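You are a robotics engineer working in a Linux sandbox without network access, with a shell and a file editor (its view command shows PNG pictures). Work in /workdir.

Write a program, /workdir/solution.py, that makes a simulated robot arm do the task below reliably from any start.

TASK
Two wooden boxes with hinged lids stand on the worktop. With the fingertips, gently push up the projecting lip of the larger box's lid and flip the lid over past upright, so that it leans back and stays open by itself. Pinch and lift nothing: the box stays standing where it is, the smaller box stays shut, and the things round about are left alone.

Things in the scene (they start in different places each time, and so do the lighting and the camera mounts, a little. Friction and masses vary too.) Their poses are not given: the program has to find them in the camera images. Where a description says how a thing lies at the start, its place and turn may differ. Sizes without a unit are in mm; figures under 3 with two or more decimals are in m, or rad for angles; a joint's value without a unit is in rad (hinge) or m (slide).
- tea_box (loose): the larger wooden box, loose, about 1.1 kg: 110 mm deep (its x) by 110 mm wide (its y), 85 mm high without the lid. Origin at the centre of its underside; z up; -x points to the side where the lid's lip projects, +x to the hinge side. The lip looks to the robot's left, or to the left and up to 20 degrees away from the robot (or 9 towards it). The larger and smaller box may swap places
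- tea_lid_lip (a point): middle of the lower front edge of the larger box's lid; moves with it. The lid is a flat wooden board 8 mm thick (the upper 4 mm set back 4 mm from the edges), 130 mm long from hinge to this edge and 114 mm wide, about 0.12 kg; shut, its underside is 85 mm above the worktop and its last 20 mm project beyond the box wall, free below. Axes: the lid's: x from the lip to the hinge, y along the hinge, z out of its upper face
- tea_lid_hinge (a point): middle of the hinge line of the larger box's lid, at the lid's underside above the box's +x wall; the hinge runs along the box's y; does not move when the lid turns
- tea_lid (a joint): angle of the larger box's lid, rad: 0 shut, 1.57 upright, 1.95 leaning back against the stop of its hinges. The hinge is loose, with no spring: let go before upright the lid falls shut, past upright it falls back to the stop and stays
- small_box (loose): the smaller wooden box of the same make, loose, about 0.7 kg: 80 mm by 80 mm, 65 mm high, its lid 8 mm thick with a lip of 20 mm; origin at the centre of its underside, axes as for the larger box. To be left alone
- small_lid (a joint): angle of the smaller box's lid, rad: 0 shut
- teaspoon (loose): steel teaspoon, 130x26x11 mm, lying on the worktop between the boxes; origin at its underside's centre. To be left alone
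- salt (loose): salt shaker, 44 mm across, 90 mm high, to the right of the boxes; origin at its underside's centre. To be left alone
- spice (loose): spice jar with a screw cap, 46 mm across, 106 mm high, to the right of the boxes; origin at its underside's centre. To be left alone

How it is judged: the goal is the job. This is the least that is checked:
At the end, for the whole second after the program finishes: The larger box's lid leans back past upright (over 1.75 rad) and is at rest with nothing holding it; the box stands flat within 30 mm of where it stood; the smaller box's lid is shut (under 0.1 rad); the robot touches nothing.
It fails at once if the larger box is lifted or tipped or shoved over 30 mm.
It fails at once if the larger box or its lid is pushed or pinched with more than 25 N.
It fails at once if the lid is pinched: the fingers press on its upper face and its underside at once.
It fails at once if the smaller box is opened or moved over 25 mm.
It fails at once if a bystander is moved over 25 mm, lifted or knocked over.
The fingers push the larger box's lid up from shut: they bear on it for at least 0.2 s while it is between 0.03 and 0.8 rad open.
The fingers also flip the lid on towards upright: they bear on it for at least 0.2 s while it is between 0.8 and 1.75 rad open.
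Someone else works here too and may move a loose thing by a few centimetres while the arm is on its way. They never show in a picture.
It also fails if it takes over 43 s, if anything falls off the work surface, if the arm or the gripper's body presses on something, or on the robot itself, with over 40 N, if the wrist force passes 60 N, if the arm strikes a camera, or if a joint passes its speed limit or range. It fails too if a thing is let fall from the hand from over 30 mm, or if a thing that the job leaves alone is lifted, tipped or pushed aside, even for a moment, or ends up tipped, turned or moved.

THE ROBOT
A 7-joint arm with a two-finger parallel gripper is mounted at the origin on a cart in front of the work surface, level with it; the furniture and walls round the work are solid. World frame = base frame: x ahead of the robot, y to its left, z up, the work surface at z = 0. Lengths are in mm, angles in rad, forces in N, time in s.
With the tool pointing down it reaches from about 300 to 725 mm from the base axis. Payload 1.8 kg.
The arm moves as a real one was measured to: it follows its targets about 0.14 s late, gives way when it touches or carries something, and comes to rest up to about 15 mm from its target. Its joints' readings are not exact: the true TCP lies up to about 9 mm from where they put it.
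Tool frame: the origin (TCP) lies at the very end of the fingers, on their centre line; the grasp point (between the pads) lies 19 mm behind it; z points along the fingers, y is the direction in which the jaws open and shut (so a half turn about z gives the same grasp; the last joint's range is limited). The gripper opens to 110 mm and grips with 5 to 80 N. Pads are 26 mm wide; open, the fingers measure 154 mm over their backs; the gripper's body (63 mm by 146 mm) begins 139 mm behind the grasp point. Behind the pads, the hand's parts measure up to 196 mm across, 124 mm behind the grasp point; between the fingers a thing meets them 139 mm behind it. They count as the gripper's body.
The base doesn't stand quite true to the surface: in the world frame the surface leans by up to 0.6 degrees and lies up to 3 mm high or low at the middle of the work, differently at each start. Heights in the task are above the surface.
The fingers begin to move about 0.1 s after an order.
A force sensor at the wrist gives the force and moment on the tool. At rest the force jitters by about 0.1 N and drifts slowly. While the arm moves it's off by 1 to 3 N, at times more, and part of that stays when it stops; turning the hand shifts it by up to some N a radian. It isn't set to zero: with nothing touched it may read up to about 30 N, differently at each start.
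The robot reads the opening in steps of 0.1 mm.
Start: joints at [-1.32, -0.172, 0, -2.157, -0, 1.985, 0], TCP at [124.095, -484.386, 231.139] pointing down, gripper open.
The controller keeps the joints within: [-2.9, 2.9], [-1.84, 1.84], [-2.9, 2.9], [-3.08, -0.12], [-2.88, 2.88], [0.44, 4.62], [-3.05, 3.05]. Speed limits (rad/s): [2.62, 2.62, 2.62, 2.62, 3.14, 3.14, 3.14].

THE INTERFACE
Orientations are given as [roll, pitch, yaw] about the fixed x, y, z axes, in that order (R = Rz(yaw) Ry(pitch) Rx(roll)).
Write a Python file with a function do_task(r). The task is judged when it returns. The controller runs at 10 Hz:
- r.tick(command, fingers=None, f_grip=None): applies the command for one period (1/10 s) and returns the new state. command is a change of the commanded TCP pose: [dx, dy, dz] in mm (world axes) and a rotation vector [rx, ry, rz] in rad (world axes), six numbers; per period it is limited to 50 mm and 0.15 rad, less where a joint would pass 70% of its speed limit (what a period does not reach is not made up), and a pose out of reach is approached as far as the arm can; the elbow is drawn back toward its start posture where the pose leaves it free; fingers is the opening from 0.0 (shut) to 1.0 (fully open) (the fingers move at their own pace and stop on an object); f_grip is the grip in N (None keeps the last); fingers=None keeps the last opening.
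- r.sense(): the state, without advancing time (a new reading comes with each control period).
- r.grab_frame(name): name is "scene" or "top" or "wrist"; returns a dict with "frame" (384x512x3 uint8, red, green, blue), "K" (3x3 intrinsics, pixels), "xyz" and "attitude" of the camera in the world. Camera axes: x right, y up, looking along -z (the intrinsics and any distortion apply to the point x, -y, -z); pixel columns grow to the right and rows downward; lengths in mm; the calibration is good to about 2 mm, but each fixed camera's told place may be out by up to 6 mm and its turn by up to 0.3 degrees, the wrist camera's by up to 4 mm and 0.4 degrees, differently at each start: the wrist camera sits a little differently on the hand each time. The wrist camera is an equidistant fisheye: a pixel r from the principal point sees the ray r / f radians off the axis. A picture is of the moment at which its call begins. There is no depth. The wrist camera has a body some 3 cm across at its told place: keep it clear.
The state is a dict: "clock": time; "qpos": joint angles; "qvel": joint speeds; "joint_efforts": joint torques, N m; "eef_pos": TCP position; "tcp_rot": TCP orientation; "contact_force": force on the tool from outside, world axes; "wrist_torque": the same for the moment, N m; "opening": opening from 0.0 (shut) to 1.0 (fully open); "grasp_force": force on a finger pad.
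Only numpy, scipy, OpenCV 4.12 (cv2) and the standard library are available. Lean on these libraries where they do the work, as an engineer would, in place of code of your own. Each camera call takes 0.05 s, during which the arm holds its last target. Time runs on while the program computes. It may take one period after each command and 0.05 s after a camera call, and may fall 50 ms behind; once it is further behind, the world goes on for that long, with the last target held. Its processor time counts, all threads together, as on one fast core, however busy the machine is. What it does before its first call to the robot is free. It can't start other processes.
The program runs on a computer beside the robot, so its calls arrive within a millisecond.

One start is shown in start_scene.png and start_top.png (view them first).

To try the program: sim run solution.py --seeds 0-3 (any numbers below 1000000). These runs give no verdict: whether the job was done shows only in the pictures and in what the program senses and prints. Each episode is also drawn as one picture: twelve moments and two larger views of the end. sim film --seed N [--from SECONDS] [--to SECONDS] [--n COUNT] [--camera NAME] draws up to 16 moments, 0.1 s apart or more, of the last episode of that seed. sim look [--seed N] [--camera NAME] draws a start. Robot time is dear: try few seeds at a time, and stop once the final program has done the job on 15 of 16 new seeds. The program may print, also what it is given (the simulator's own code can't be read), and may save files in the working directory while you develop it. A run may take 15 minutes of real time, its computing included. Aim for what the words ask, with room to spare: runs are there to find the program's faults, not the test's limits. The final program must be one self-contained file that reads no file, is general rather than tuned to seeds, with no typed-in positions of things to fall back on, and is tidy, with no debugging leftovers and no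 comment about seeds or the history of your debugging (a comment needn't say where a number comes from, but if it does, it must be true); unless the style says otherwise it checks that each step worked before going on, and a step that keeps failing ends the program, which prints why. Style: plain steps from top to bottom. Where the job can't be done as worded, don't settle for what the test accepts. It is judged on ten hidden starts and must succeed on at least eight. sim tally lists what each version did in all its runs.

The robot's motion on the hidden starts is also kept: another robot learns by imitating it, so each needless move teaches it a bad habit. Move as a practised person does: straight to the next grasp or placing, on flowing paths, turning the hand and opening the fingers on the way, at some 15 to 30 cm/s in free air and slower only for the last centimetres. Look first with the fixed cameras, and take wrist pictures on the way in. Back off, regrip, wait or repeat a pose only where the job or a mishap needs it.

View /workdir/start_scene.png

View /workdir/start_top.png

```bash
cd /workdir; ls -la; sim --help; nproc; python3 -c "import cv2,scipy,numpy;print(cv2.__version__,scipy.__version__,numpy.__version__)"
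```

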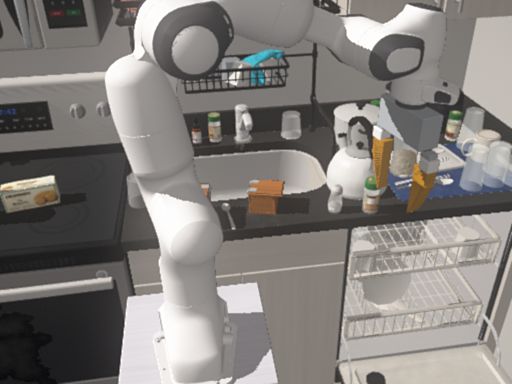

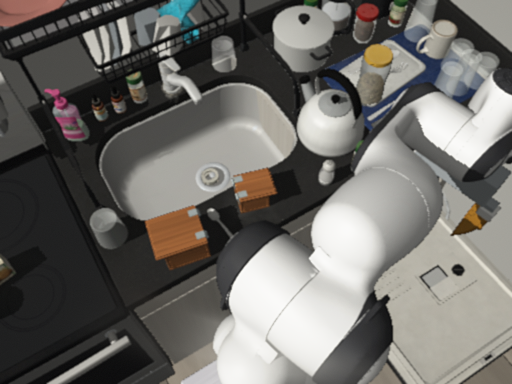

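```text
total 536
drwxr-xr-x  3 agent agent   4096 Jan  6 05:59 .
drwxr-xr-x 23 root  root    4096 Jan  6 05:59 ..
drwxr-xr-x  2 agent agent   4096 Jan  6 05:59 pics
-rw-r--r--  1 agent agent 258785 Jan  1  1970 start_scene.png
-rw-r--r--  1 agent agent 273172 Jan  1  1970 start_top.png
usage: sim [-h] {run,look,film,tally} ...

positional arguments:
  {run,look,film,tally}

options:
  -h, --help            show this help message and exit
4
4.12.0 1.16.1 2.3.5
```

```bash
cd /workdir; sim run --help; sim look --help; sim film --help; for s in 1 2 3; do sim look --seed $s; done; ls pics
```

```text
usage: sim run [-h] [--seeds SEEDS] [--film] program

positional arguments:
  program

options:
  -h, --help     show this help message and exit
  --seeds SEEDS
  --film
usage: sim look [-h] [--seed SEED] [--camera CAMERA]

options:
  -h, --help       show this help message and exit
  --seed SEED
  --camera CAMERA
usage: sim film [-h] [--seed SEED] [--from START] [--to STOP] [--n N]
                [--camera CAMERA]

options:
  -h, --help       show this help message and exit
  --seed SEED
  --from START
  --to STOP
  --n N
  --camera CAMERA
picture: /workdir/pics/look_1.png
picture: /workdir/pics/look_2.png
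picture: /workdir/pics/look_3.png
look_1.png
look_2.png
look_3.png
```

View /workdir/pics/look_1.png

View /workdir/pics/look_2.png

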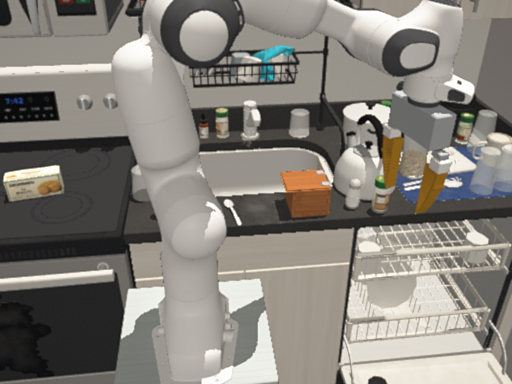

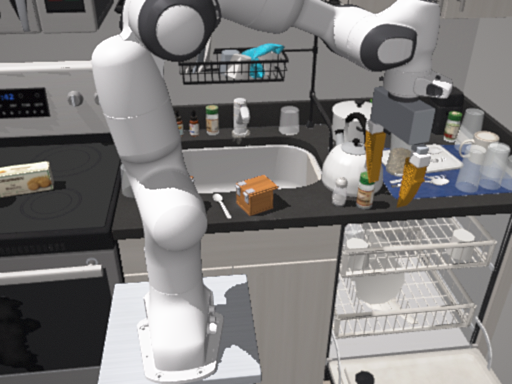

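```bash
cd /workdir; mkdir -p d; cat > probe.py <<'E'
import pickle,time,glob,numpy as np
def do_task(r):
    s=r.sense(); print(s)
    out={'s':s}
    for n in ('scene','top','wrist'):
        f=r.grab_frame(n); out[n]=f
        print(n,{k:v for k,v in f.items() if k!='frame'})
    pickle.dump(out,open('d/p_%d.pkl'%time.time_ns(),'wb'))
E
sim run probe.py --seeds 0-3; ls d pics; for s in 4 5 6 7 8 9 10 11 12 13 14 15; do sim look --seed $s --camera top; done
```

```text
seed 0: ran (1.45 s)
  peaks (forces smoothed over 0.04 s; joint_speed as a share of its limit): {'wrist_N': 0.05, 'joint_speed': 0.0}
  printed:
    {'clock': 0.0, 'qpos': array([-1.32000454e+00, -1.72530892e-01,  1.75790933e-05, -2.15732451e+00,
           -2.95393683e-08,  1.98512957e+00,  8.35314791e-06]), 'qvel': array([-3.73232223e-03, -1.61436994e-03, -3.18034581e-03,  5.43509542e-05,
            1.69963501e-03,  5.75343411e-03,  7.20007851e-05]), 'joint_efforts': array([-3.53213696e-02, -2.67820937e+01, -1.86924523e-01,  2.51294937e+01,
            7.24250287e-01,  2.65142645e+00, -2.17900524e-02]), 'eef_pos': array([ 124.06622673, -484.24915979,  231.25926563]), 'tcp_rot': array([ 3.14158961e+00, -3.35946724e-04, -1.31999556e+00]), 'contact_force': array([ 2.40748389,  4.57538373, -7.66046312]), 'wrist_torque': array([ 0.15376054, -0.01041256,  0.0407425 ]), 'grasp_force': 0.0, 'opening': 1.0004343891402716}
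    scene {'K': array([[504.72566321,   0.        , 256.51303498],
           [  0.        , 504.72566321, 184.5456626 ],
           [  0.        ,   0.        ,   1.        ]]), 'xyz': array([-801.49908879,  -69.00730051,  830.35918211]), 'attitude': array([ 1.02494822,  0.03230997, -1.7129037 ])}
    top {'K': array([[507.90535788,   0.        , 256.81654294],
           [  0.        , 507.90535788, 192.68721775],
           [  0.        ,   0.        ,   1.        ]]), 'xyz': array([-103.09269004,  114.71768772, 1230.62149646]), 'attitude': array([ 5.08970824e-01,  1.30787614e-03, -2.06662963e+00])}
    wrist {'K': array([[315.99402985,   0.        , 254.35229512],
           [  0.        , 315.99402985, 193.48294376],
           [  0.        ,   0.        ,   1.        ]]), 'xyz': array([ 162.28698515, -561.24223498,  451.77742119]), 'attitude': array([-2.57229324e-01,  5.97160388e-04, -2.88978299e+00])}
seed 1: ran (1.45 s)
  peaks (forces smoothed over 0.04 s; joint_speed as a share of its limit): {'wrist_N': 0.05, 'joint_speed': 0.0}
  printed:
    {'clock': 0.0, 'qpos': array([-1.31999910e+00, -1.72528458e-01,  8.95596910e-06, -2.15732962e+00,
            1.40933275e-06,  1.98514192e+00, -2.25477235e-06]), 'qvel': array([-3.26056500e-03, -7.69683046e-05,  4.05646156e-03,  2.97520842e-03,
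            2.25557401e-03,  2.68708303e-03,  1.97903356e-03]), 'joint_efforts': array([ 2.20612784e-01, -2.68925786e+01,  1.13501402e-01,  2.51080121e+01,
            7.42732412e-01,  2.64089152e+00, -2.19277249e-02]), 'eef_pos': array([ 124.06575349, -484.25121287,  231.25672194]), 'tcp_rot': array([ 3.14159241e+00, -3.40755049e-04, -1.31998859e+00]), 'contact_force': array([ 0.66703927, -4.39877974, -1.9763505 ]), 'wrist_torque': array([ 0.01194913, -0.0107074 ,  0.01591287]), 'grasp_force': 0.0, 'opening': 1.0004343891402716}
    scene {'K': array([[504.72566321,   0.        , 256.51303498],
           [  0.        , 504.72566321, 184.5456626 ],
           [  0.        ,   0.        ,   1.        ]]), 'xyz': array([-778.56237082,  -45.54693677,  839.37673867]), 'attitude': array([ 1.02318616,  0.00371411, -1.68590616])}
    top {'K': array([[507.90535788,   0.        , 256.81654294],
           [  0.        , 507.90535788, 192.68721775],
           [  0.        ,   0.        ,   1.        ]]), 'xyz': array([ -93.39736079,  111.54139666, 1225.83565568]), 'attitude': array([ 0.48738254,  0.00652697, -2.12610165])}
    wrist {'K': array([[315.99402985,   0.        , 254.35229512],
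           [  0.        , 315.99402985, 193.48294376],
           [  0.        ,   0.        ,   1.        ]]), 'xyz': array([ 162.28950907, -561.24137912,  451.77508158]), 'attitude': array([-2.57228838e-01,  5.97408085e-04, -2.88978396e+00])}
seed 2: ran (1.45 s)
  peaks (forces smoothed over 0.04 s; joint_speed as a share of its limit): {'wrist_N': 0.03, 'joint_speed': 0.0}
  printed:
    {'clock': 0.0, 'qpos': array([-1.31999185e+00, -1.72525128e-01,  1.65903593e-05, -2.15732512e+00,
           -4.60778285e-06,  1.98514867e+00,  1.42051393e-06]), 'qvel': array([ 0.0022636 ,  0.001375  ,  0.00223891, -0.00260092,  0.00187694,
            0.00095388,  0.00041637]), 'joint_efforts': array([-9.60838688e-02, -2.67564062e+01, -2.62307227e-01,  2.51349254e+01,
            7.21931430e-01,  2.65434212e+00, -2.64030619e-02]), 'eef_pos': array([ 124.07210122, -484.25364965,  231.25777988]), 'tcp_rot': array([ 3.14158559e+00, -3.48679751e-04, -1.31997507e+00]), 'contact_force': array([-0.18046446, -1.64584344, -6.58383124]), 'wrist_torque': array([ 0.0296667 , -0.0976947 ,  0.02265265]), 'grasp_force': 0.0, 'opening': 1.0004343891402716}
    scene {'K': array([[504.72566321,   0.        , 256.51303498],
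           [  0.        , 504.72566321, 184.5456626 ],
           [  0.        ,   0.        ,   1.        ]]), 'xyz': array([-807.77706475,  -70.47647017,  833.42348247]), 'attitude': array([ 1.02626776,  0.00657799, -1.69027895])}
    top {'K': array([[507.90535788,   0.        , 256.81654294],
           [  0.        , 507.90535788, 192.68721775],
           [  0.        ,   0.        ,   1.        ]]), 'xyz': array([-119.45750531,   94.66962318, 1250.94375892]), 'attitude': array([ 0.49783562,  0.02296866, -2.09410848])}
    wrist {'K': array([[315.99402985,   0.        , 254.35229512],
           [  0.        , 315.99402985, 193.48294376],
           [  0.        ,   0.        ,   1.        ]]), 'xyz': array([ 162.29276796, -561.24344072,  451.7714036 ]), 'attitude': array([-2.57229684e-01,  5.96828474e-04, -2.88978012e+00])}
seed 3: ran (1.45 s)
  peaks (forces smoothed over 0.04 s; joint_speed as a share of its limit): {'wrist_N': 0.06, 'joint_speed': 0.0}
  printed:
    {'clock': 0.0, 'qpos': array([-1.31999719e+00, -1.72530148e-01,  2.69983670e-05, -2.15732671e+00,
            8.48858329e-06,  1.98513890e+00,  3.04018365e-06]), 'qvel': array([ 0.00042153,  0.00214417, -0.00085414, -0.00203575, -0.00017124,
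           -0.00230008,  0.00021954]), 'joint_efforts': array([-2.76893849e-01, -2.69278113e+01, -4.75694217e-01,  2.50911130e+01,
            7.07992207e-01,  2.63844686e+00, -2.01553747e-02]), 'eef_pos': array([ 124.07701223, -484.24870722,  231.25867946]), 'tcp_rot': array([-3.14158952e+00, -3.42344853e-04, -1.31997705e+00]), 'contact_force': array([2.17083522, 0.01998729, 0.2588173 ]), 'wrist_torque': array([-0.00351321, -0.0303534 ,  0.01403668]), 'grasp_force': 0.0, 'opening': 1.0004343891402716}
    scene {'K': array([[504.72566321,   0.        , 256.51303498],
           [  0.        , 504.72566321, 184.5456626 ],
           [  0.        ,   0.        ,   1.        ]]), 'xyz': array([-805.01334378,  -55.40767744,  825.1894651 ]), 'attitude': array([ 1.03973805, -0.01874068, -1.66591779])}
    top {'K': array([[507.90535788,   0.        , 256.81654294],
           [  0.        , 507.90535788, 192.68721775],
           [  0.        ,   0.        ,   1.        ]]), 'xyz': array([-114.33362332,   99.34572276, 1238.32310811]), 'attitude': array([ 0.50164693,  0.00962731, -2.08071766])}
    wrist {'K': array([[315.99402985,   0.        , 254.35229512],
           [  0.        , 315.99402985, 193.48294376],
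           [  0.        ,   0.        ,   1.        ]]), 'xyz': array([ 162.2986714 , -561.23976315,  451.77601598]), 'attitude': array([-2.57229329e-01,  5.94037894e-04, -2.88976451e+00])}
4 run
d:
p_1799215269358218678.pkl
p_1799215269667807238.pkl
p_1799215269894323596.pkl
p_1799215271683641165.pkl

pics:
look_1.png
look_2.png
look_3.png
picture: /workdir/pics/look_4.png
picture: /workdir/pics/look_5.png
picture: /workdir/pics/look_6.png
picture: /workdir/pics/look_7.png
picture: /workdir/pics/look_8.png
picture: /workdir/pics/look_9.png
picture: /workdir/pics/look_10.png
picture: /workdir/pics/look_11.png
picture: /workdir/pics/look_12.png
picture: /workdir/pics/look_13.png
picture: /workdir/pics/look_14.png
picture: /workdir/pics/look_15.png
```

```bash
cd /workdir; cat > v.py <<'E'
import cv2,pickle,glob,numpy as np
ims=[pickle.load(open(f,'rb'))['top']['frame'][:,:,::-1] for f in sorted(glob.glob('d/p_*'))]
ims+=[cv2.imread(f'pics/look_{i}.png') for i in range(4,16)]
print([i.shape for i in ims])
c=[cv2.resize(i[110:320,70:380],None,fx=1.6,fy=1.6,interpolation=cv2.INTER_CUBIC) for i in ims]
cv2.imwrite('m.png',np.vstack([np.hstack(c[i*4:i*4+4]) for i in range(4)]))
p=pickle.load(open(sorted(glob.glob('d/p_*'))[0],'rb'))
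cv2.imwrite('w.png',np.hstack([cv2.resize(p[n]['frame'][:,:,::-1],None,fx=1.8,fy=1.8) for n in('wrist','top')]))
E
python3 v.py
```

View /workdir/m.png

View /workdir/w.png

```text
[(384, 512, 3), (384, 512, 3), (384, 512, 3), (384, 512, 3), (384, 512, 3), (384, 512, 3), (384, 512, 3), (384, 512, 3), (384, 512, 3), (384, 512, 3), (384, 512, 3), (384, 512, 3), (384, 512, 3), (384, 512, 3), (384, 512, 3), (384, 512, 3)]
```

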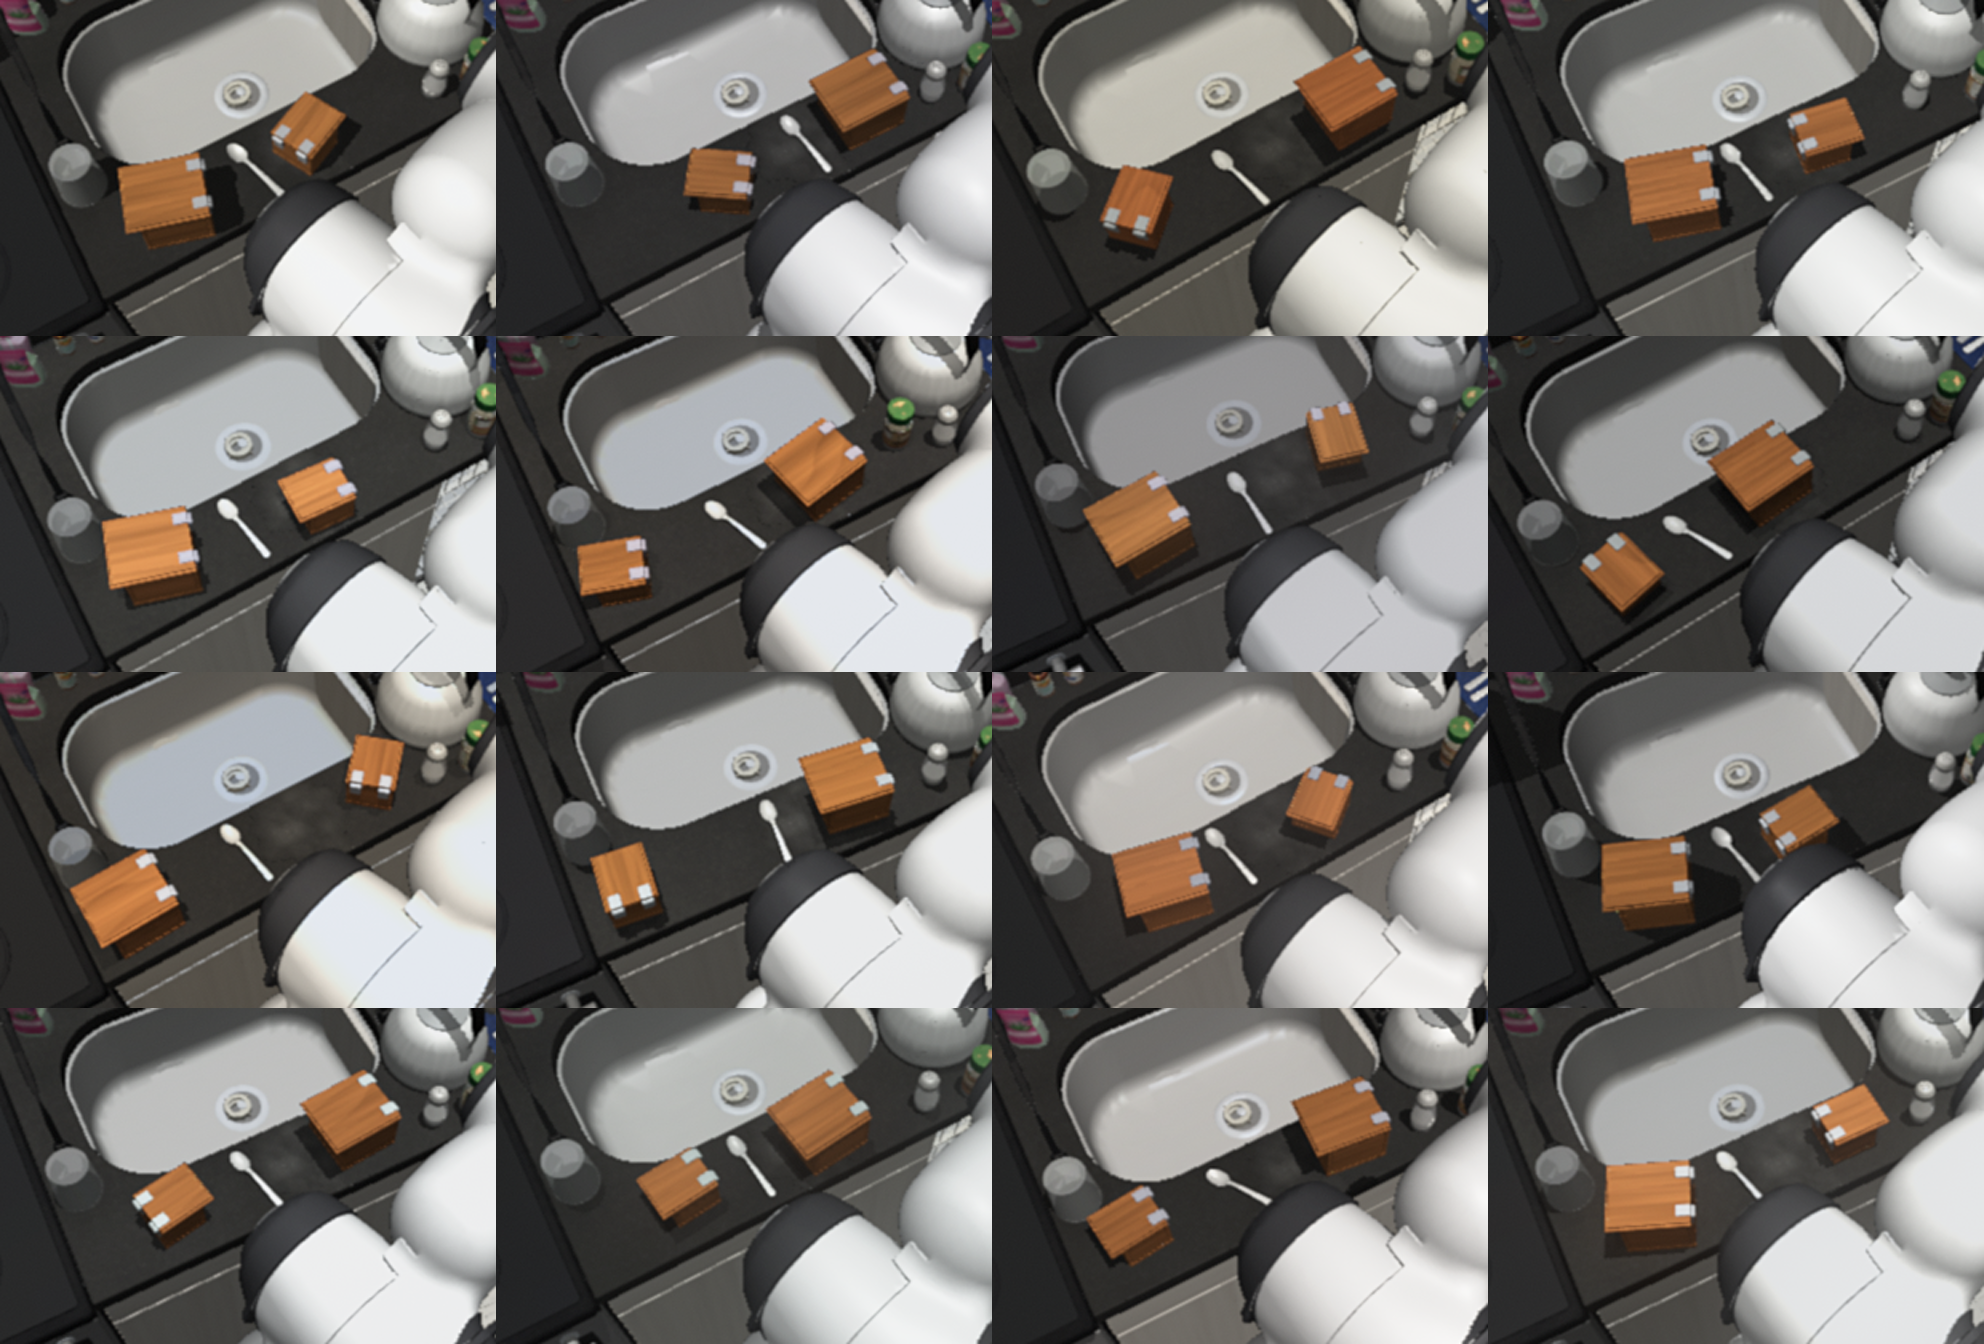

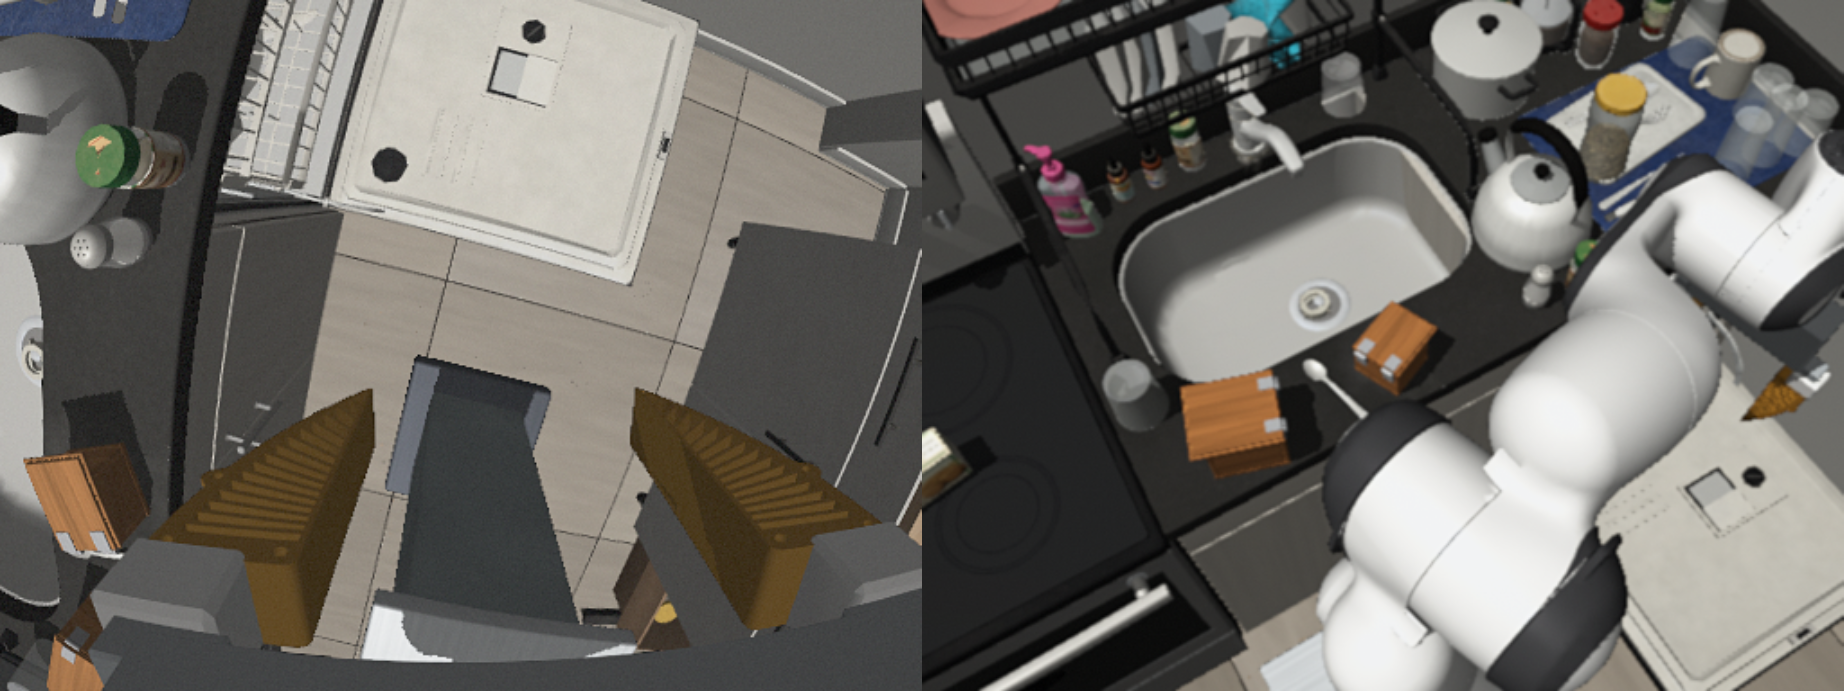

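```bash
cd /workdir; cat > v2.py <<'E'
import cv2,pickle,glob,numpy as np
from scipy.spatial.transform import Rotation as Ro
P=[pickle.load(open(f,'rb')) for f in sorted(glob.glob('d/p_*'))]
def proj(f,p):
    c=(p-f['xyz'])@Ro.from_euler('xyz',f['attitude']).as_matrix()*[1,-1,-1]
    return (c/c[...,2:])@f['K'].T
def rect(f,z):
    X,Y=np.meshgrid(np.arange(900,250,-1.),np.arange(500,-500,-1.),indexing='ij')
    u=proj(f,np.dstack([X,Y,0*X+z])).astype('f4')
    im=cv2.remap(f['frame'][:,:,::-1].copy(),u[...,0],u[...,1],cv2.INTER_CUBIC)
    for x in range(300,900,100): cv2.line(im,(0,900-x),(1000,900-x),(0,255,0)); cv2.putText(im,str(x),(0,900-x),0,.5,(0,255,255))
    for y in range(-400,500,100): cv2.line(im,(500-y,0),(500-y,650),(0,255,0)); cv2.putText(im,str(y),(500-y,12),0,.5,(0,255,255))
    return im
cv2.imwrite('m.png',np.vstack([np.hstack([rect(p['top'],0),rect(p['top'],93)]) for p in P[:2]]))
s=P[0]['s'];R=Ro.from_euler('xyz',s['tcp_rot']).as_matrix();w=P[0]['wrist']
print(R.T@(w['xyz']-s['eef_pos']),R.T@Ro.from_euler('xyz',w['attitude']).as_matrix())
cv2.imwrite('w.png',np.vstack([np.hstack([cv2.resize(p['scene']['frame'][90:230,350:470,::-1],None,fx=4,fy=4,interpolation=cv2.INTER_CUBIC) for p in P]),np.hstack([cv2.resize(p['scene']['frame'][130:270,100:220,::-1],None,fx=4,fy=4,interpolation=cv2.INTER_CUBIC) for p in P])]))
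E
python3 v2.py
```

View /workdir/m.png

View /workdir/w.png

```text
[  84.14393461  -17.91430697 -220.48442442] [[ 9.91068745e-04  9.67009074e-01  2.54740003e-01]
 [ 9.99999326e-01 -1.11229705e-03  3.31841323e-04]
 [ 6.04240123e-04  2.54739502e-01 -9.67009525e-01]]
```

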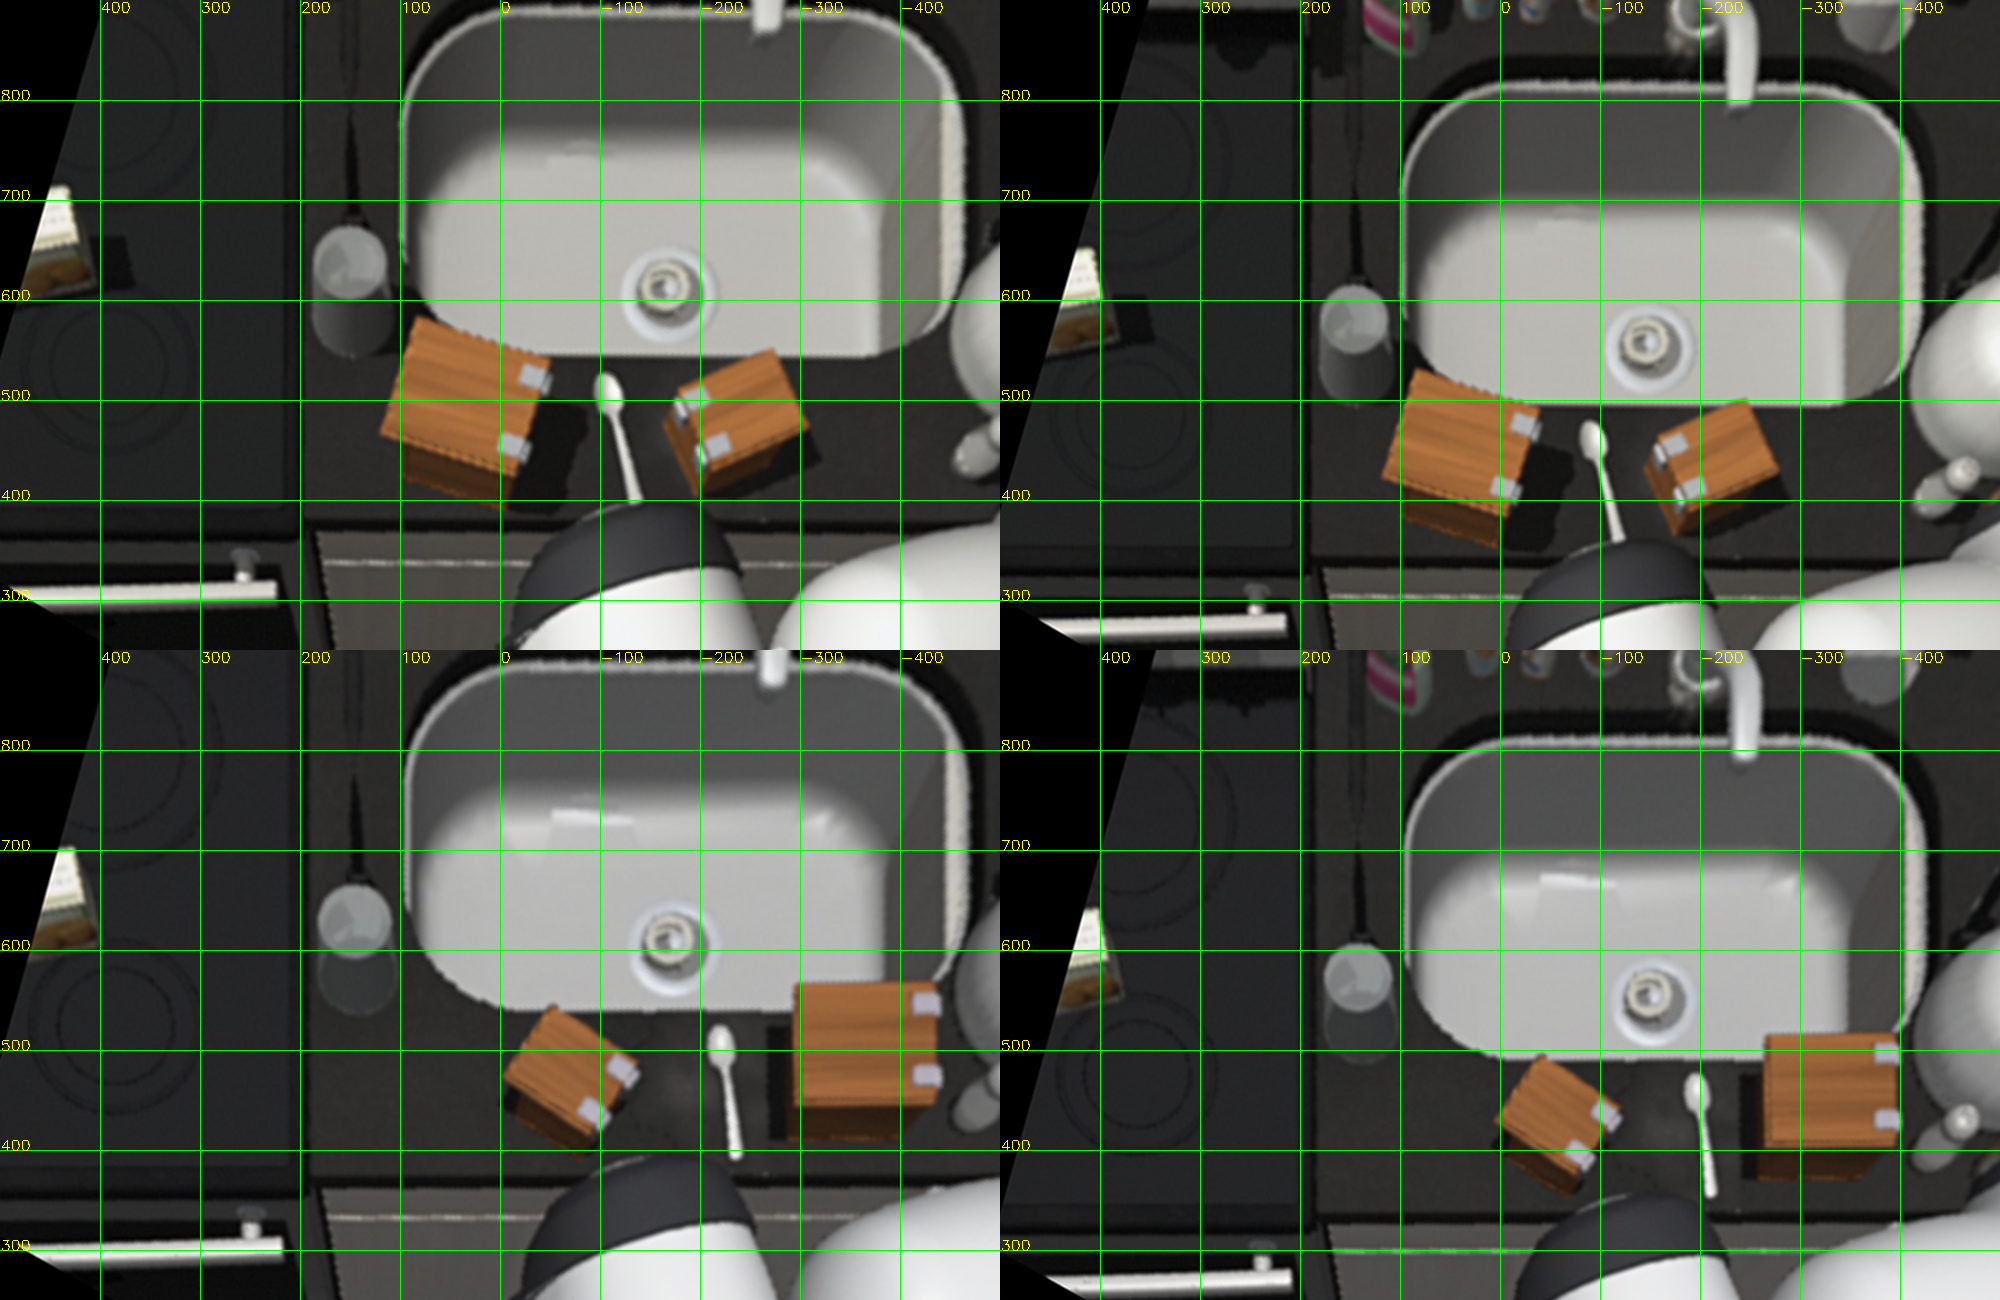

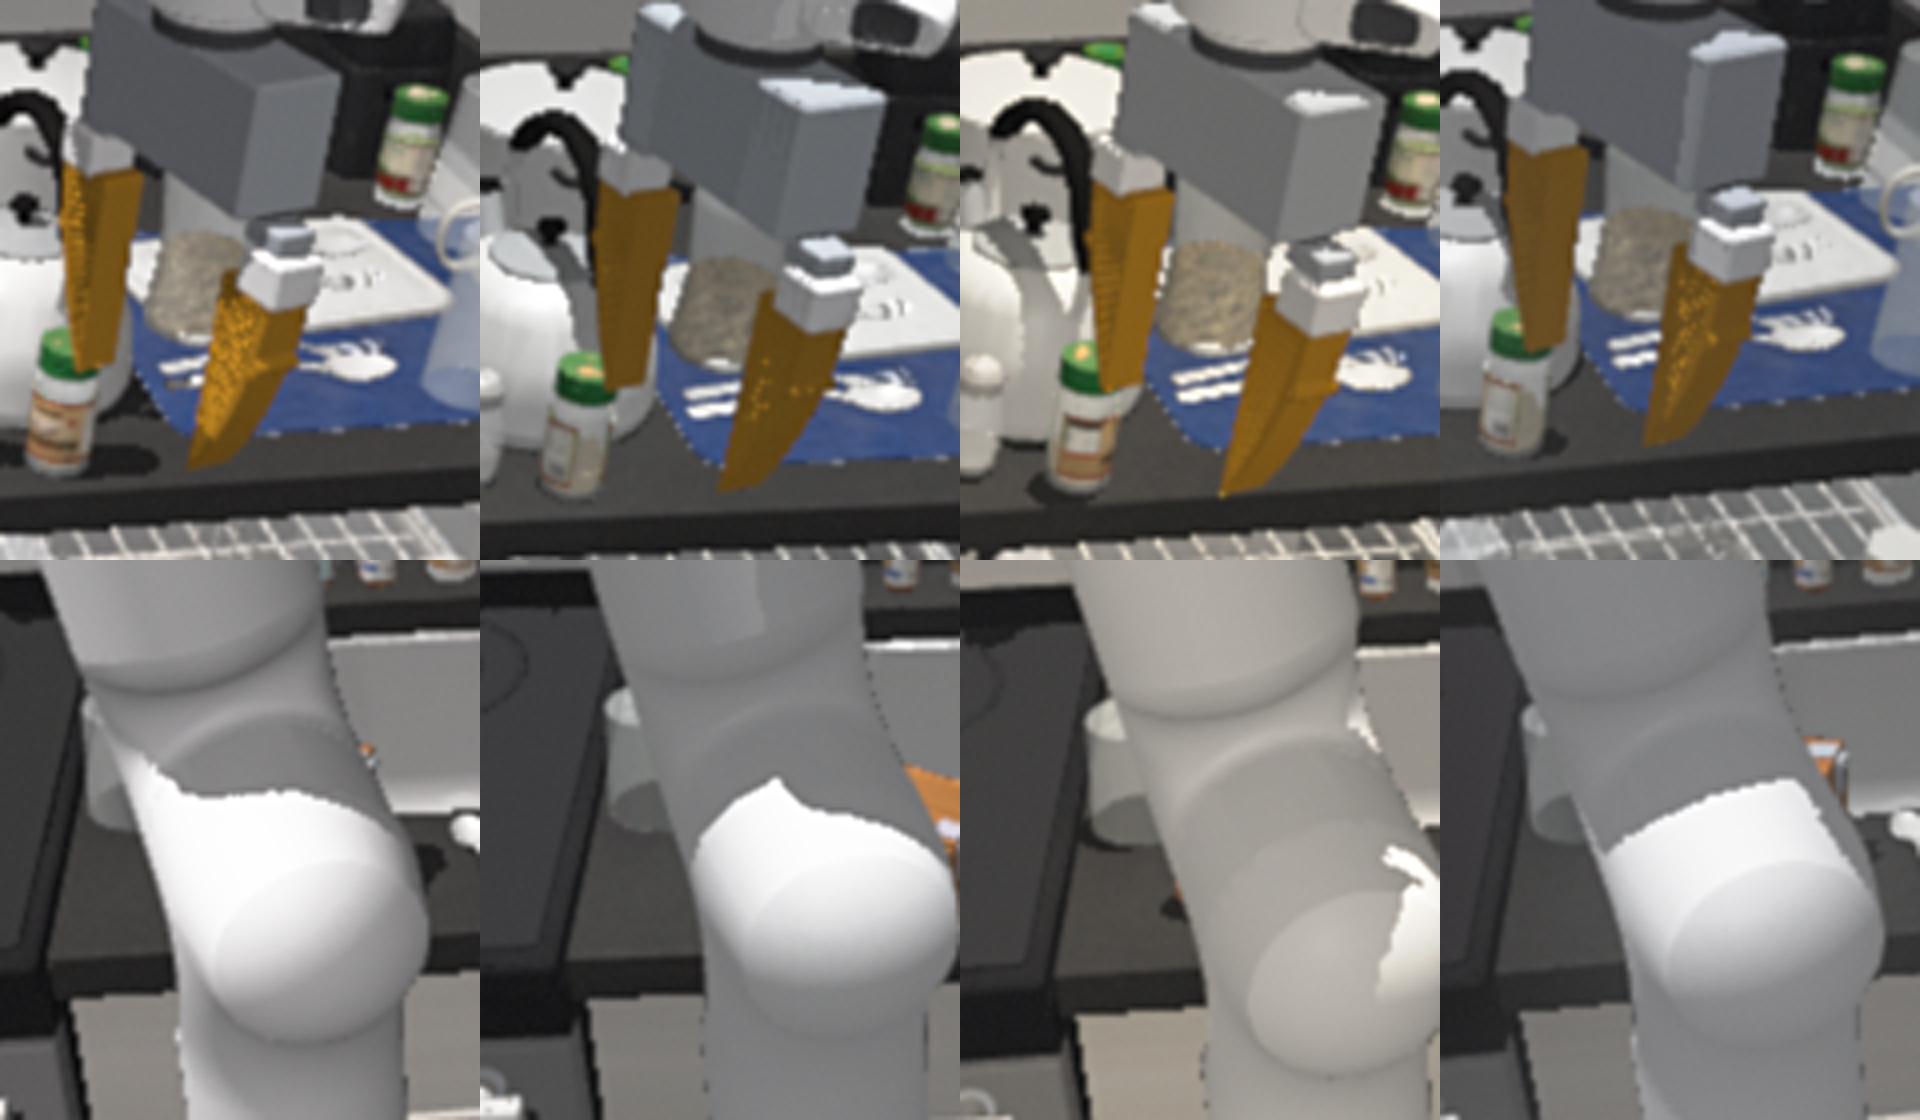

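```bash
cd /workdir; cat > v3.py <<'E'
import cv2,pickle,glob,numpy as np
P=[pickle.load(open(f,'rb')) for f in sorted(glob.glob('d/p_*'))]
ims=[p['top']['frame'] for p in P]+[cv2.imread(f'pics/look_{i}.png')[:,:,::-1] for i in range(4,16)]
out=[]
for im in ims:
    h=cv2.cvtColor(np.ascontiguousarray(im),cv2.COLOR_RGB2HSV)
    c=h[130:300,120:350]; m=(c[...,1]>110)&(c[...,2]>40)&(c[...,0]<25)
    print([np.percentile(c[m][:,k],[2,10,50,90,98]).astype(int).tolist() for k in range(3)])
    m=cv2.inRange(h,(3,100,30),(16,255,255))
    o=im[:,:,::-1].copy(); o[m>0]=(255,0,255); out.append(o)
cv2.imwrite('m.png',np.vstack([np.hstack(out[i*4:i*4+4]) for i in range(4)]))
for p in P:
    h=cv2.cvtColor(p['wrist']['frame'],cv2.COLOR_RGB2HSV)
    c=h[230:350,350:480]; m=(c[...,1]>110)
    print('finger',[np.percentile(c[m][:,k],[2,10,50,90,98]).astype(int).tolist() for k in range(3)])
E
python3 v3.py
```

View /workdir/m.png

```text
[[12, 13, 13, 14, 14], [127, 159, 165, 168, 170], [48, 65, 160, 174, 178]]
[[12, 12, 13, 13, 14], [127, 150, 159, 161, 164], [44, 49, 145, 157, 162]]
[[11, 11, 12, 12, 12], [128, 162, 171, 173, 176], [47, 56, 154, 167, 172]]
[[11, 12, 13, 13, 13], [124, 152, 160, 162, 164], [57, 62, 159, 172, 178]]
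[[12, 12, 13, 14, 14], [126, 153, 157, 163, 166], [56, 63, 206, 225, 228]]
[[12, 12, 13, 13, 14], [123, 160, 168, 172, 176], [42, 50, 177, 196, 202]]
[[12, 13, 13, 14, 14], [123, 141, 154, 158, 160], [51, 55, 162, 183, 189]]
[[12, 12, 13, 13, 13], [129, 163, 166, 169, 173], [47, 111, 147, 161, 169]]
[[11, 12, 13, 13, 13], [129, 161, 169, 172, 176], [47, 55, 186, 204, 213]]
[[12, 13, 14, 14, 14], [128, 159, 166, 170, 174], [46, 50, 182, 195, 200]]
[[11, 11, 12, 12, 12], [122, 143, 155, 158, 160], [72, 81, 168, 182, 187]]
[[12, 13, 13, 13, 14], [125, 158, 164, 166, 169], [51, 63, 149, 161, 166]]
[[12, 12, 13, 13, 13], [125, 155, 161, 165, 168], [41, 44, 170, 184, 188]]
[[12, 12, 13, 13, 14], [120, 136, 154, 158, 159], [56, 64, 159, 171, 175]]
[[11, 12, 13, 13, 13], [126, 158, 163, 166, 168], [63, 73, 148, 159, 165]]
[[11, 12, 13, 13, 13], [113, 136, 154, 159, 161], [57, 61, 190, 202, 207]]
finger [[16, 17, 18, 20, 21], [125, 136, 154, 173, 189], [56, 60, 73, 97, 101]]
finger [[16, 17, 19, 20, 21], [129, 138, 150, 167, 179], [70, 73, 77, 85, 88]]
finger [[15, 16, 17, 18, 19], [113, 121, 141, 157, 167], [70, 73, 80, 99, 103]]
finger [[16, 17, 19, 20, 21], [128, 135, 150, 170, 185], [65, 68, 72, 80, 83]]
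```

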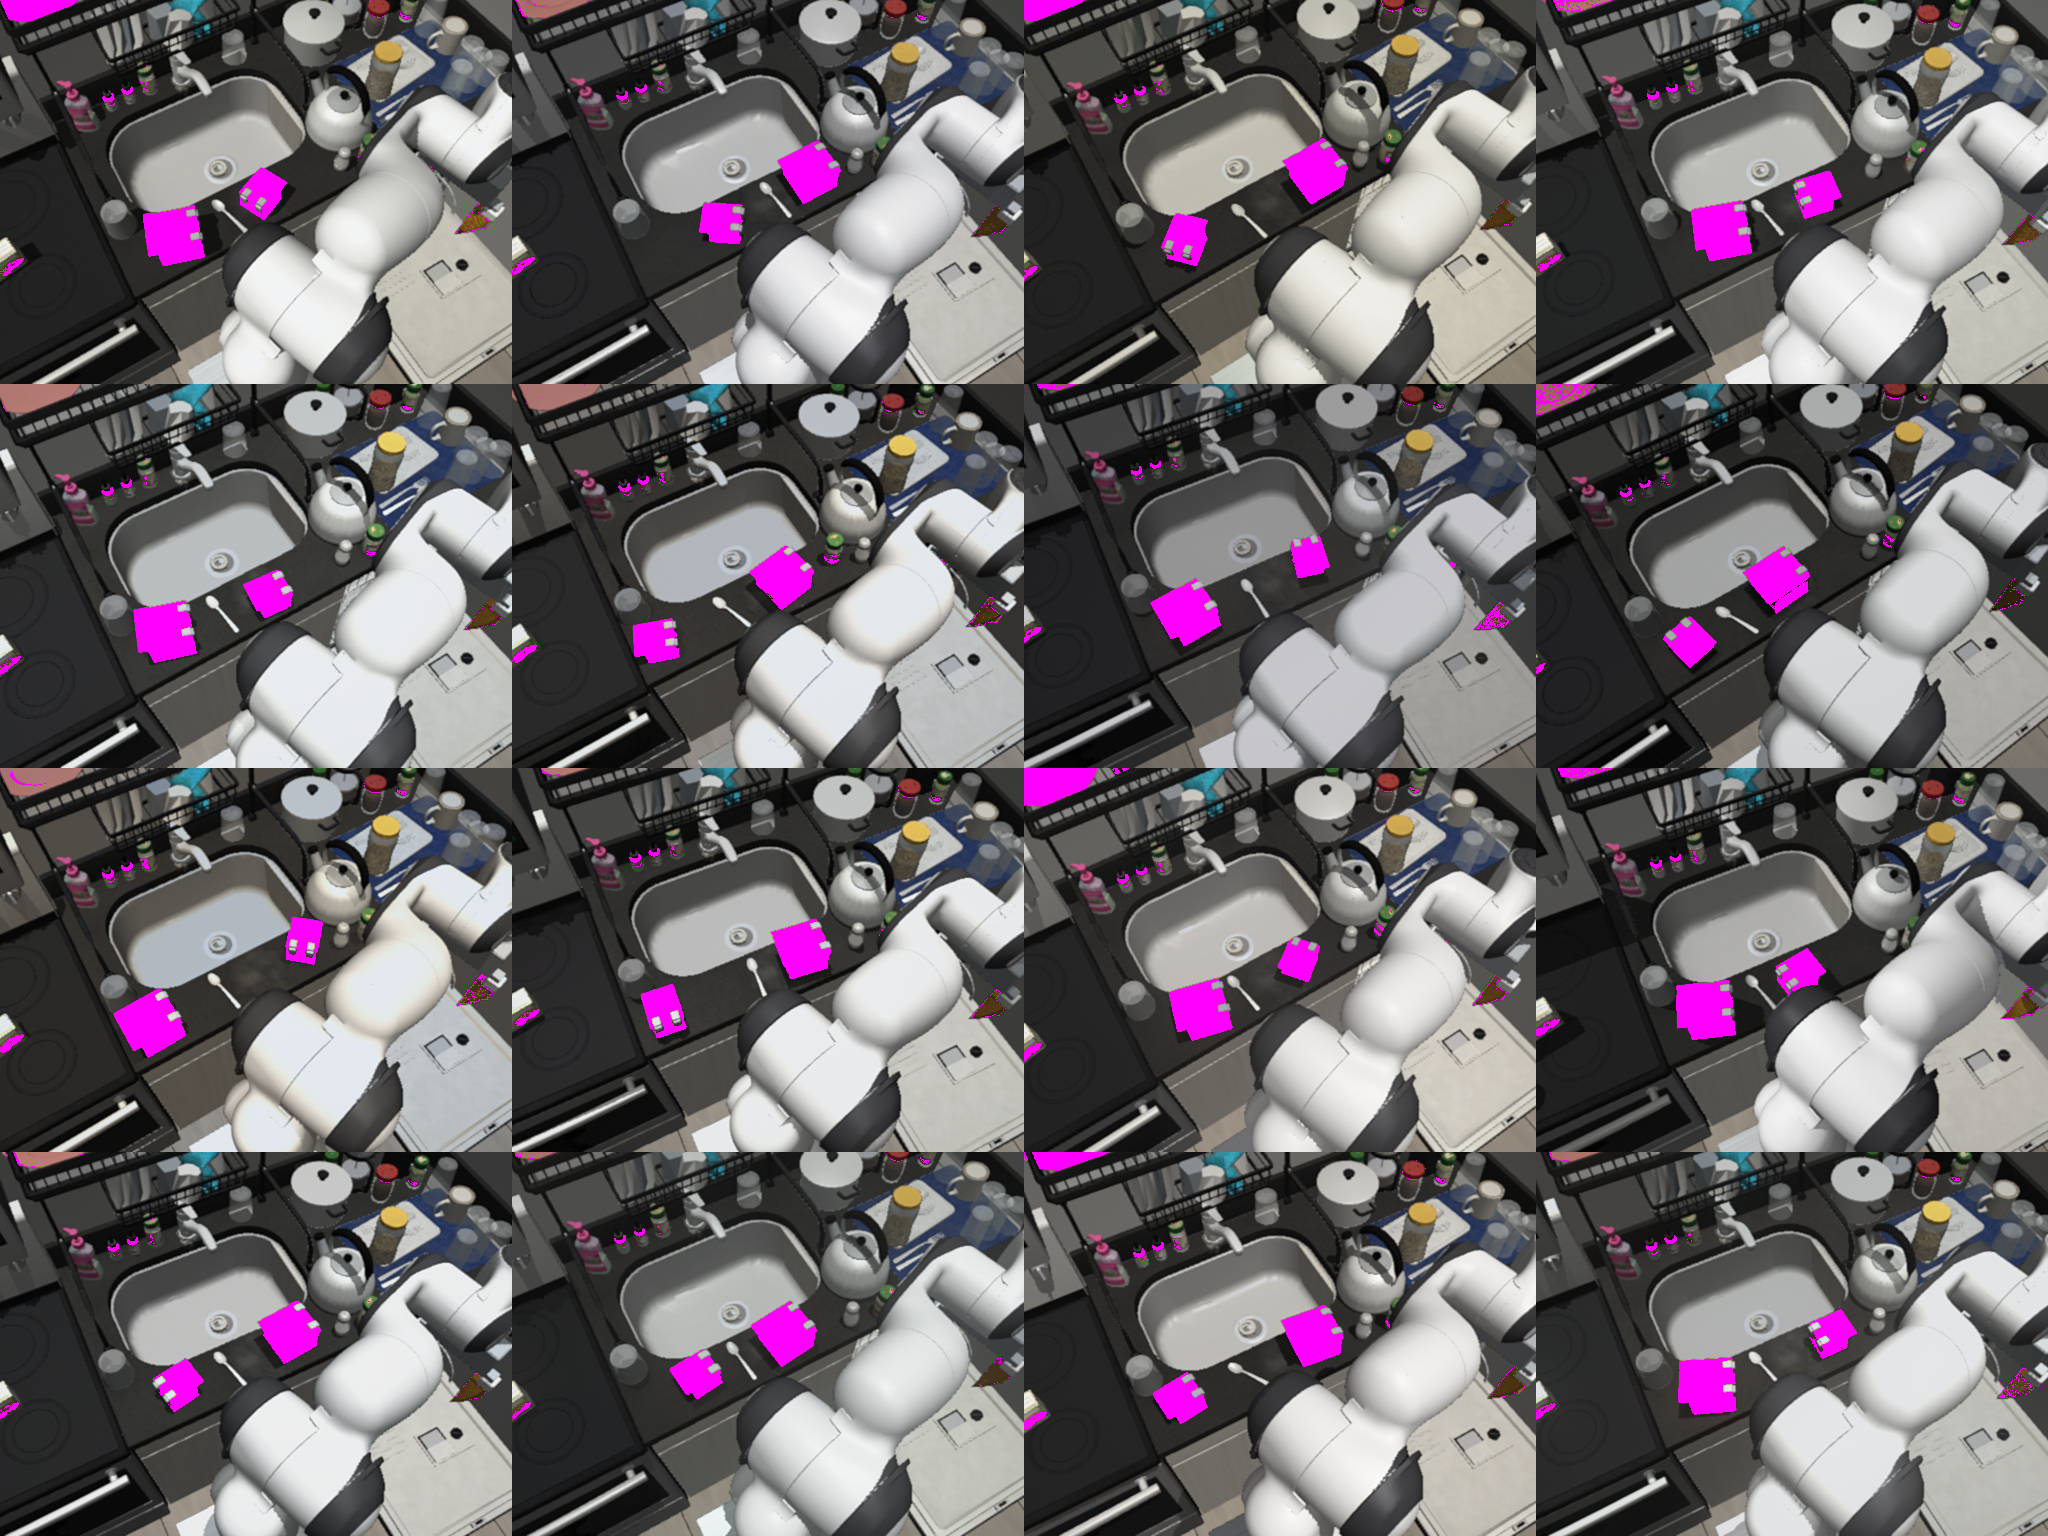

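```bash
cd /workdir; cat > t1.py <<'E'
import pickle,time,itertools
import cv2,numpy as np
from scipy.optimize import least_squares
from scipy.spatial.transform import Rotation as Rot
def block(x,y,z): return np.array(list(itertools.product(x,(-y,y),z)),float)
BODY=block((-55,55),55,(0,85))
LID=np.vstack([block((-75,55),57,(85,89)),block((-71,51),53,(89,93))])
def to_world(b,p): return Rot.from_euler('z',b[3]).apply(p)+b[:3]
def rays(f,px,fish):
    n=(px-f['K'][:2,2])/f['K'][0,0]
    if fish:
        a=np.linalg.norm(n,axis=1,keepdims=True); d=np.hstack([n*np.sinc(a/np.pi),np.cos(a)])
    else: d=np.c_[n,np.ones(len(n))]
    return Rot.from_euler('xyz',f['attitude']).apply(d*[1,-1,-1])
def onplane(e,d,z=89): return e[:2]+d[:,:2]*(z-e[2])/d[:,2:]
def sd(poly,p):
    h=poly[cv2.convexHull(poly.astype('f4'),returnPoints=False)[:,0]]
    e=np.roll(h,-1,0)-h; n=np.c_[e[:,1],-e[:,0]]/np.linalg.norm(e,axis=1)[:,None]
    return (p@n.T-(n*h).sum(1)).max(1)
def find(f):
    m=cv2.inRange(cv2.cvtColor(f['frame'],cv2.COLOR_RGB2HSV),(5,100,25),(16,255,255))
    m=cv2.morphologyEx(m,cv2.MORPH_CLOSE,np.ones((3,3)))
    best=None;e=f['xyz']
    for c in cv2.findContours(m,cv2.RETR_EXTERNAL,cv2.CHAIN_APPROX_NONE)[0]:
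        p=onplane(e,rays(f,c[:,0].astype(float),False)); a=cv2.contourArea(p.astype('f4'))
        if np.linalg.norm(p.mean(0))<750 and (best is None or a>best[0]): best=a,p
    p=best[1]
    def res(v):
        b=np.array([v[0],v[1],0,v[2]])
        return np.minimum(*[sd(onplane(e,to_world(b,q)-e),p) for q in (BODY,LID)])
    s=least_squares(res,[*p.mean(0),-1.66],loss='cauchy',f_scale=2,x_scale=[1,1,.02])
    print(best[0],s.x,np.degrees(s.x[2]),np.median(abs(s.fun)),s.nfev)
    return np.array([s.x[0],s.x[1],0,s.x[2]])
def do_task(r):
    log=[];frames=[]
    s=r.sense(); top=r.grab_frame('top'); b=find(top)
    cmd=s['eef_pos'].copy(); R=Rot.from_euler('xyz',s['tcp_rot']); R0=R
    th=np.radians(35)
    R1=Rot.from_euler('xyz',[np.pi,-(np.pi/2-th),b[3]])
    def go(p,Rn,pic=False):
        nonlocal cmd,R,s
        s=r.tick(np.r_[p-cmd,(Rn*R.inv()).as_rotvec()],fingers=0.,f_grip=10); cmd=p;R=Rn
        log.append((cmd,R.as_rotvec(),s))
        if pic: frames.append((len(log)-1,r.grab_frame('wrist')))
    hook=np.array([-66,0,62.]); ax=np.array([np.cos(th),0,-np.sin(th)])
    so=hook-45*ax
    P3=to_world(b,so);P2=to_world(b,so+[-30,0,150]);P0=cmd.copy();P1=P0+[200,60,0]
    N=36
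    for i in range(1,N+1):
        u=i/N;u=u*u*(3-2*u)
        go((1-u)**3*P0+3*u*(1-u)**2*P1+3*u*u*(1-u)*P2+u**3*P3,Rot.from_rotvec((R1*R0.inv()).as_rotvec()*min(1,u*1.1))*R0,i%2==0)
    for i in range(6): go(P3,R1,i%2==1)
    for i in range(1,9): go(to_world(b,so+(hook-so)*i/8),R1,i%2==0)
    for i in range(4): go(cmd,R1,i%2==1)
    for i in range(1,5): go(to_world(b,hook+[0,0,4*i]),R1,i%2==0)
    for i,a in enumerate(np.linspace(0,1.7,26)):
        w=min(1,a/.8); off=np.array([9,-7])*(1-w)+w*(20*np.array([np.cos(a),-np.sin(a)])+[-4,-6])
        go(to_world(b,[55-130*np.cos(a)+off[0],0,85+130*np.sin(a)+off[1]]),R1,i%2==0)
    for i in range(10): go(cmd,R1,i%2==1)
    pickle.dump(dict(log=log,frames=frames,top=top,b=b,end=[r.grab_frame(n) for n in('top','scene')]),open('d/t_%d.pkl'%time.time_ns(),'wb'))
if __name__=='__main__':
    import glob
    for f in sorted(glob.glob('d/p_*')): find(pickle.load(open(f,'rb'))['top'])
    print(Rot.from_euler('xyz',[np.pi,-np.radians(55),-np.pi/2]).as_matrix())
E
python3 t1.py
```

```text
17325.71035989587 [456.96153746  31.10598166  -1.87333329] -107.33409114069788 1.5292387891945225 8
17885.40727573214 [ 463.18714195 -340.73189675   -1.55625658] -89.16693361439908 2.0501345621107703 18
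18059.001728373347 [ 446.04506516 -328.53502968   -1.5451505 ] -88.53060237494135 1.4621424236557914 11
16993.605733239016 [462.16657044   7.37728255  -1.85502405] -106.28504922840523 1.8427262891444087 26
[[ 2.77555756e-17 -1.00000000e+00 -5.55111512e-17]
 [-5.73576436e-01  2.77555756e-17 -8.19152044e-01]
 [ 8.19152044e-01  5.55111512e-17 -5.73576436e-01]]
```

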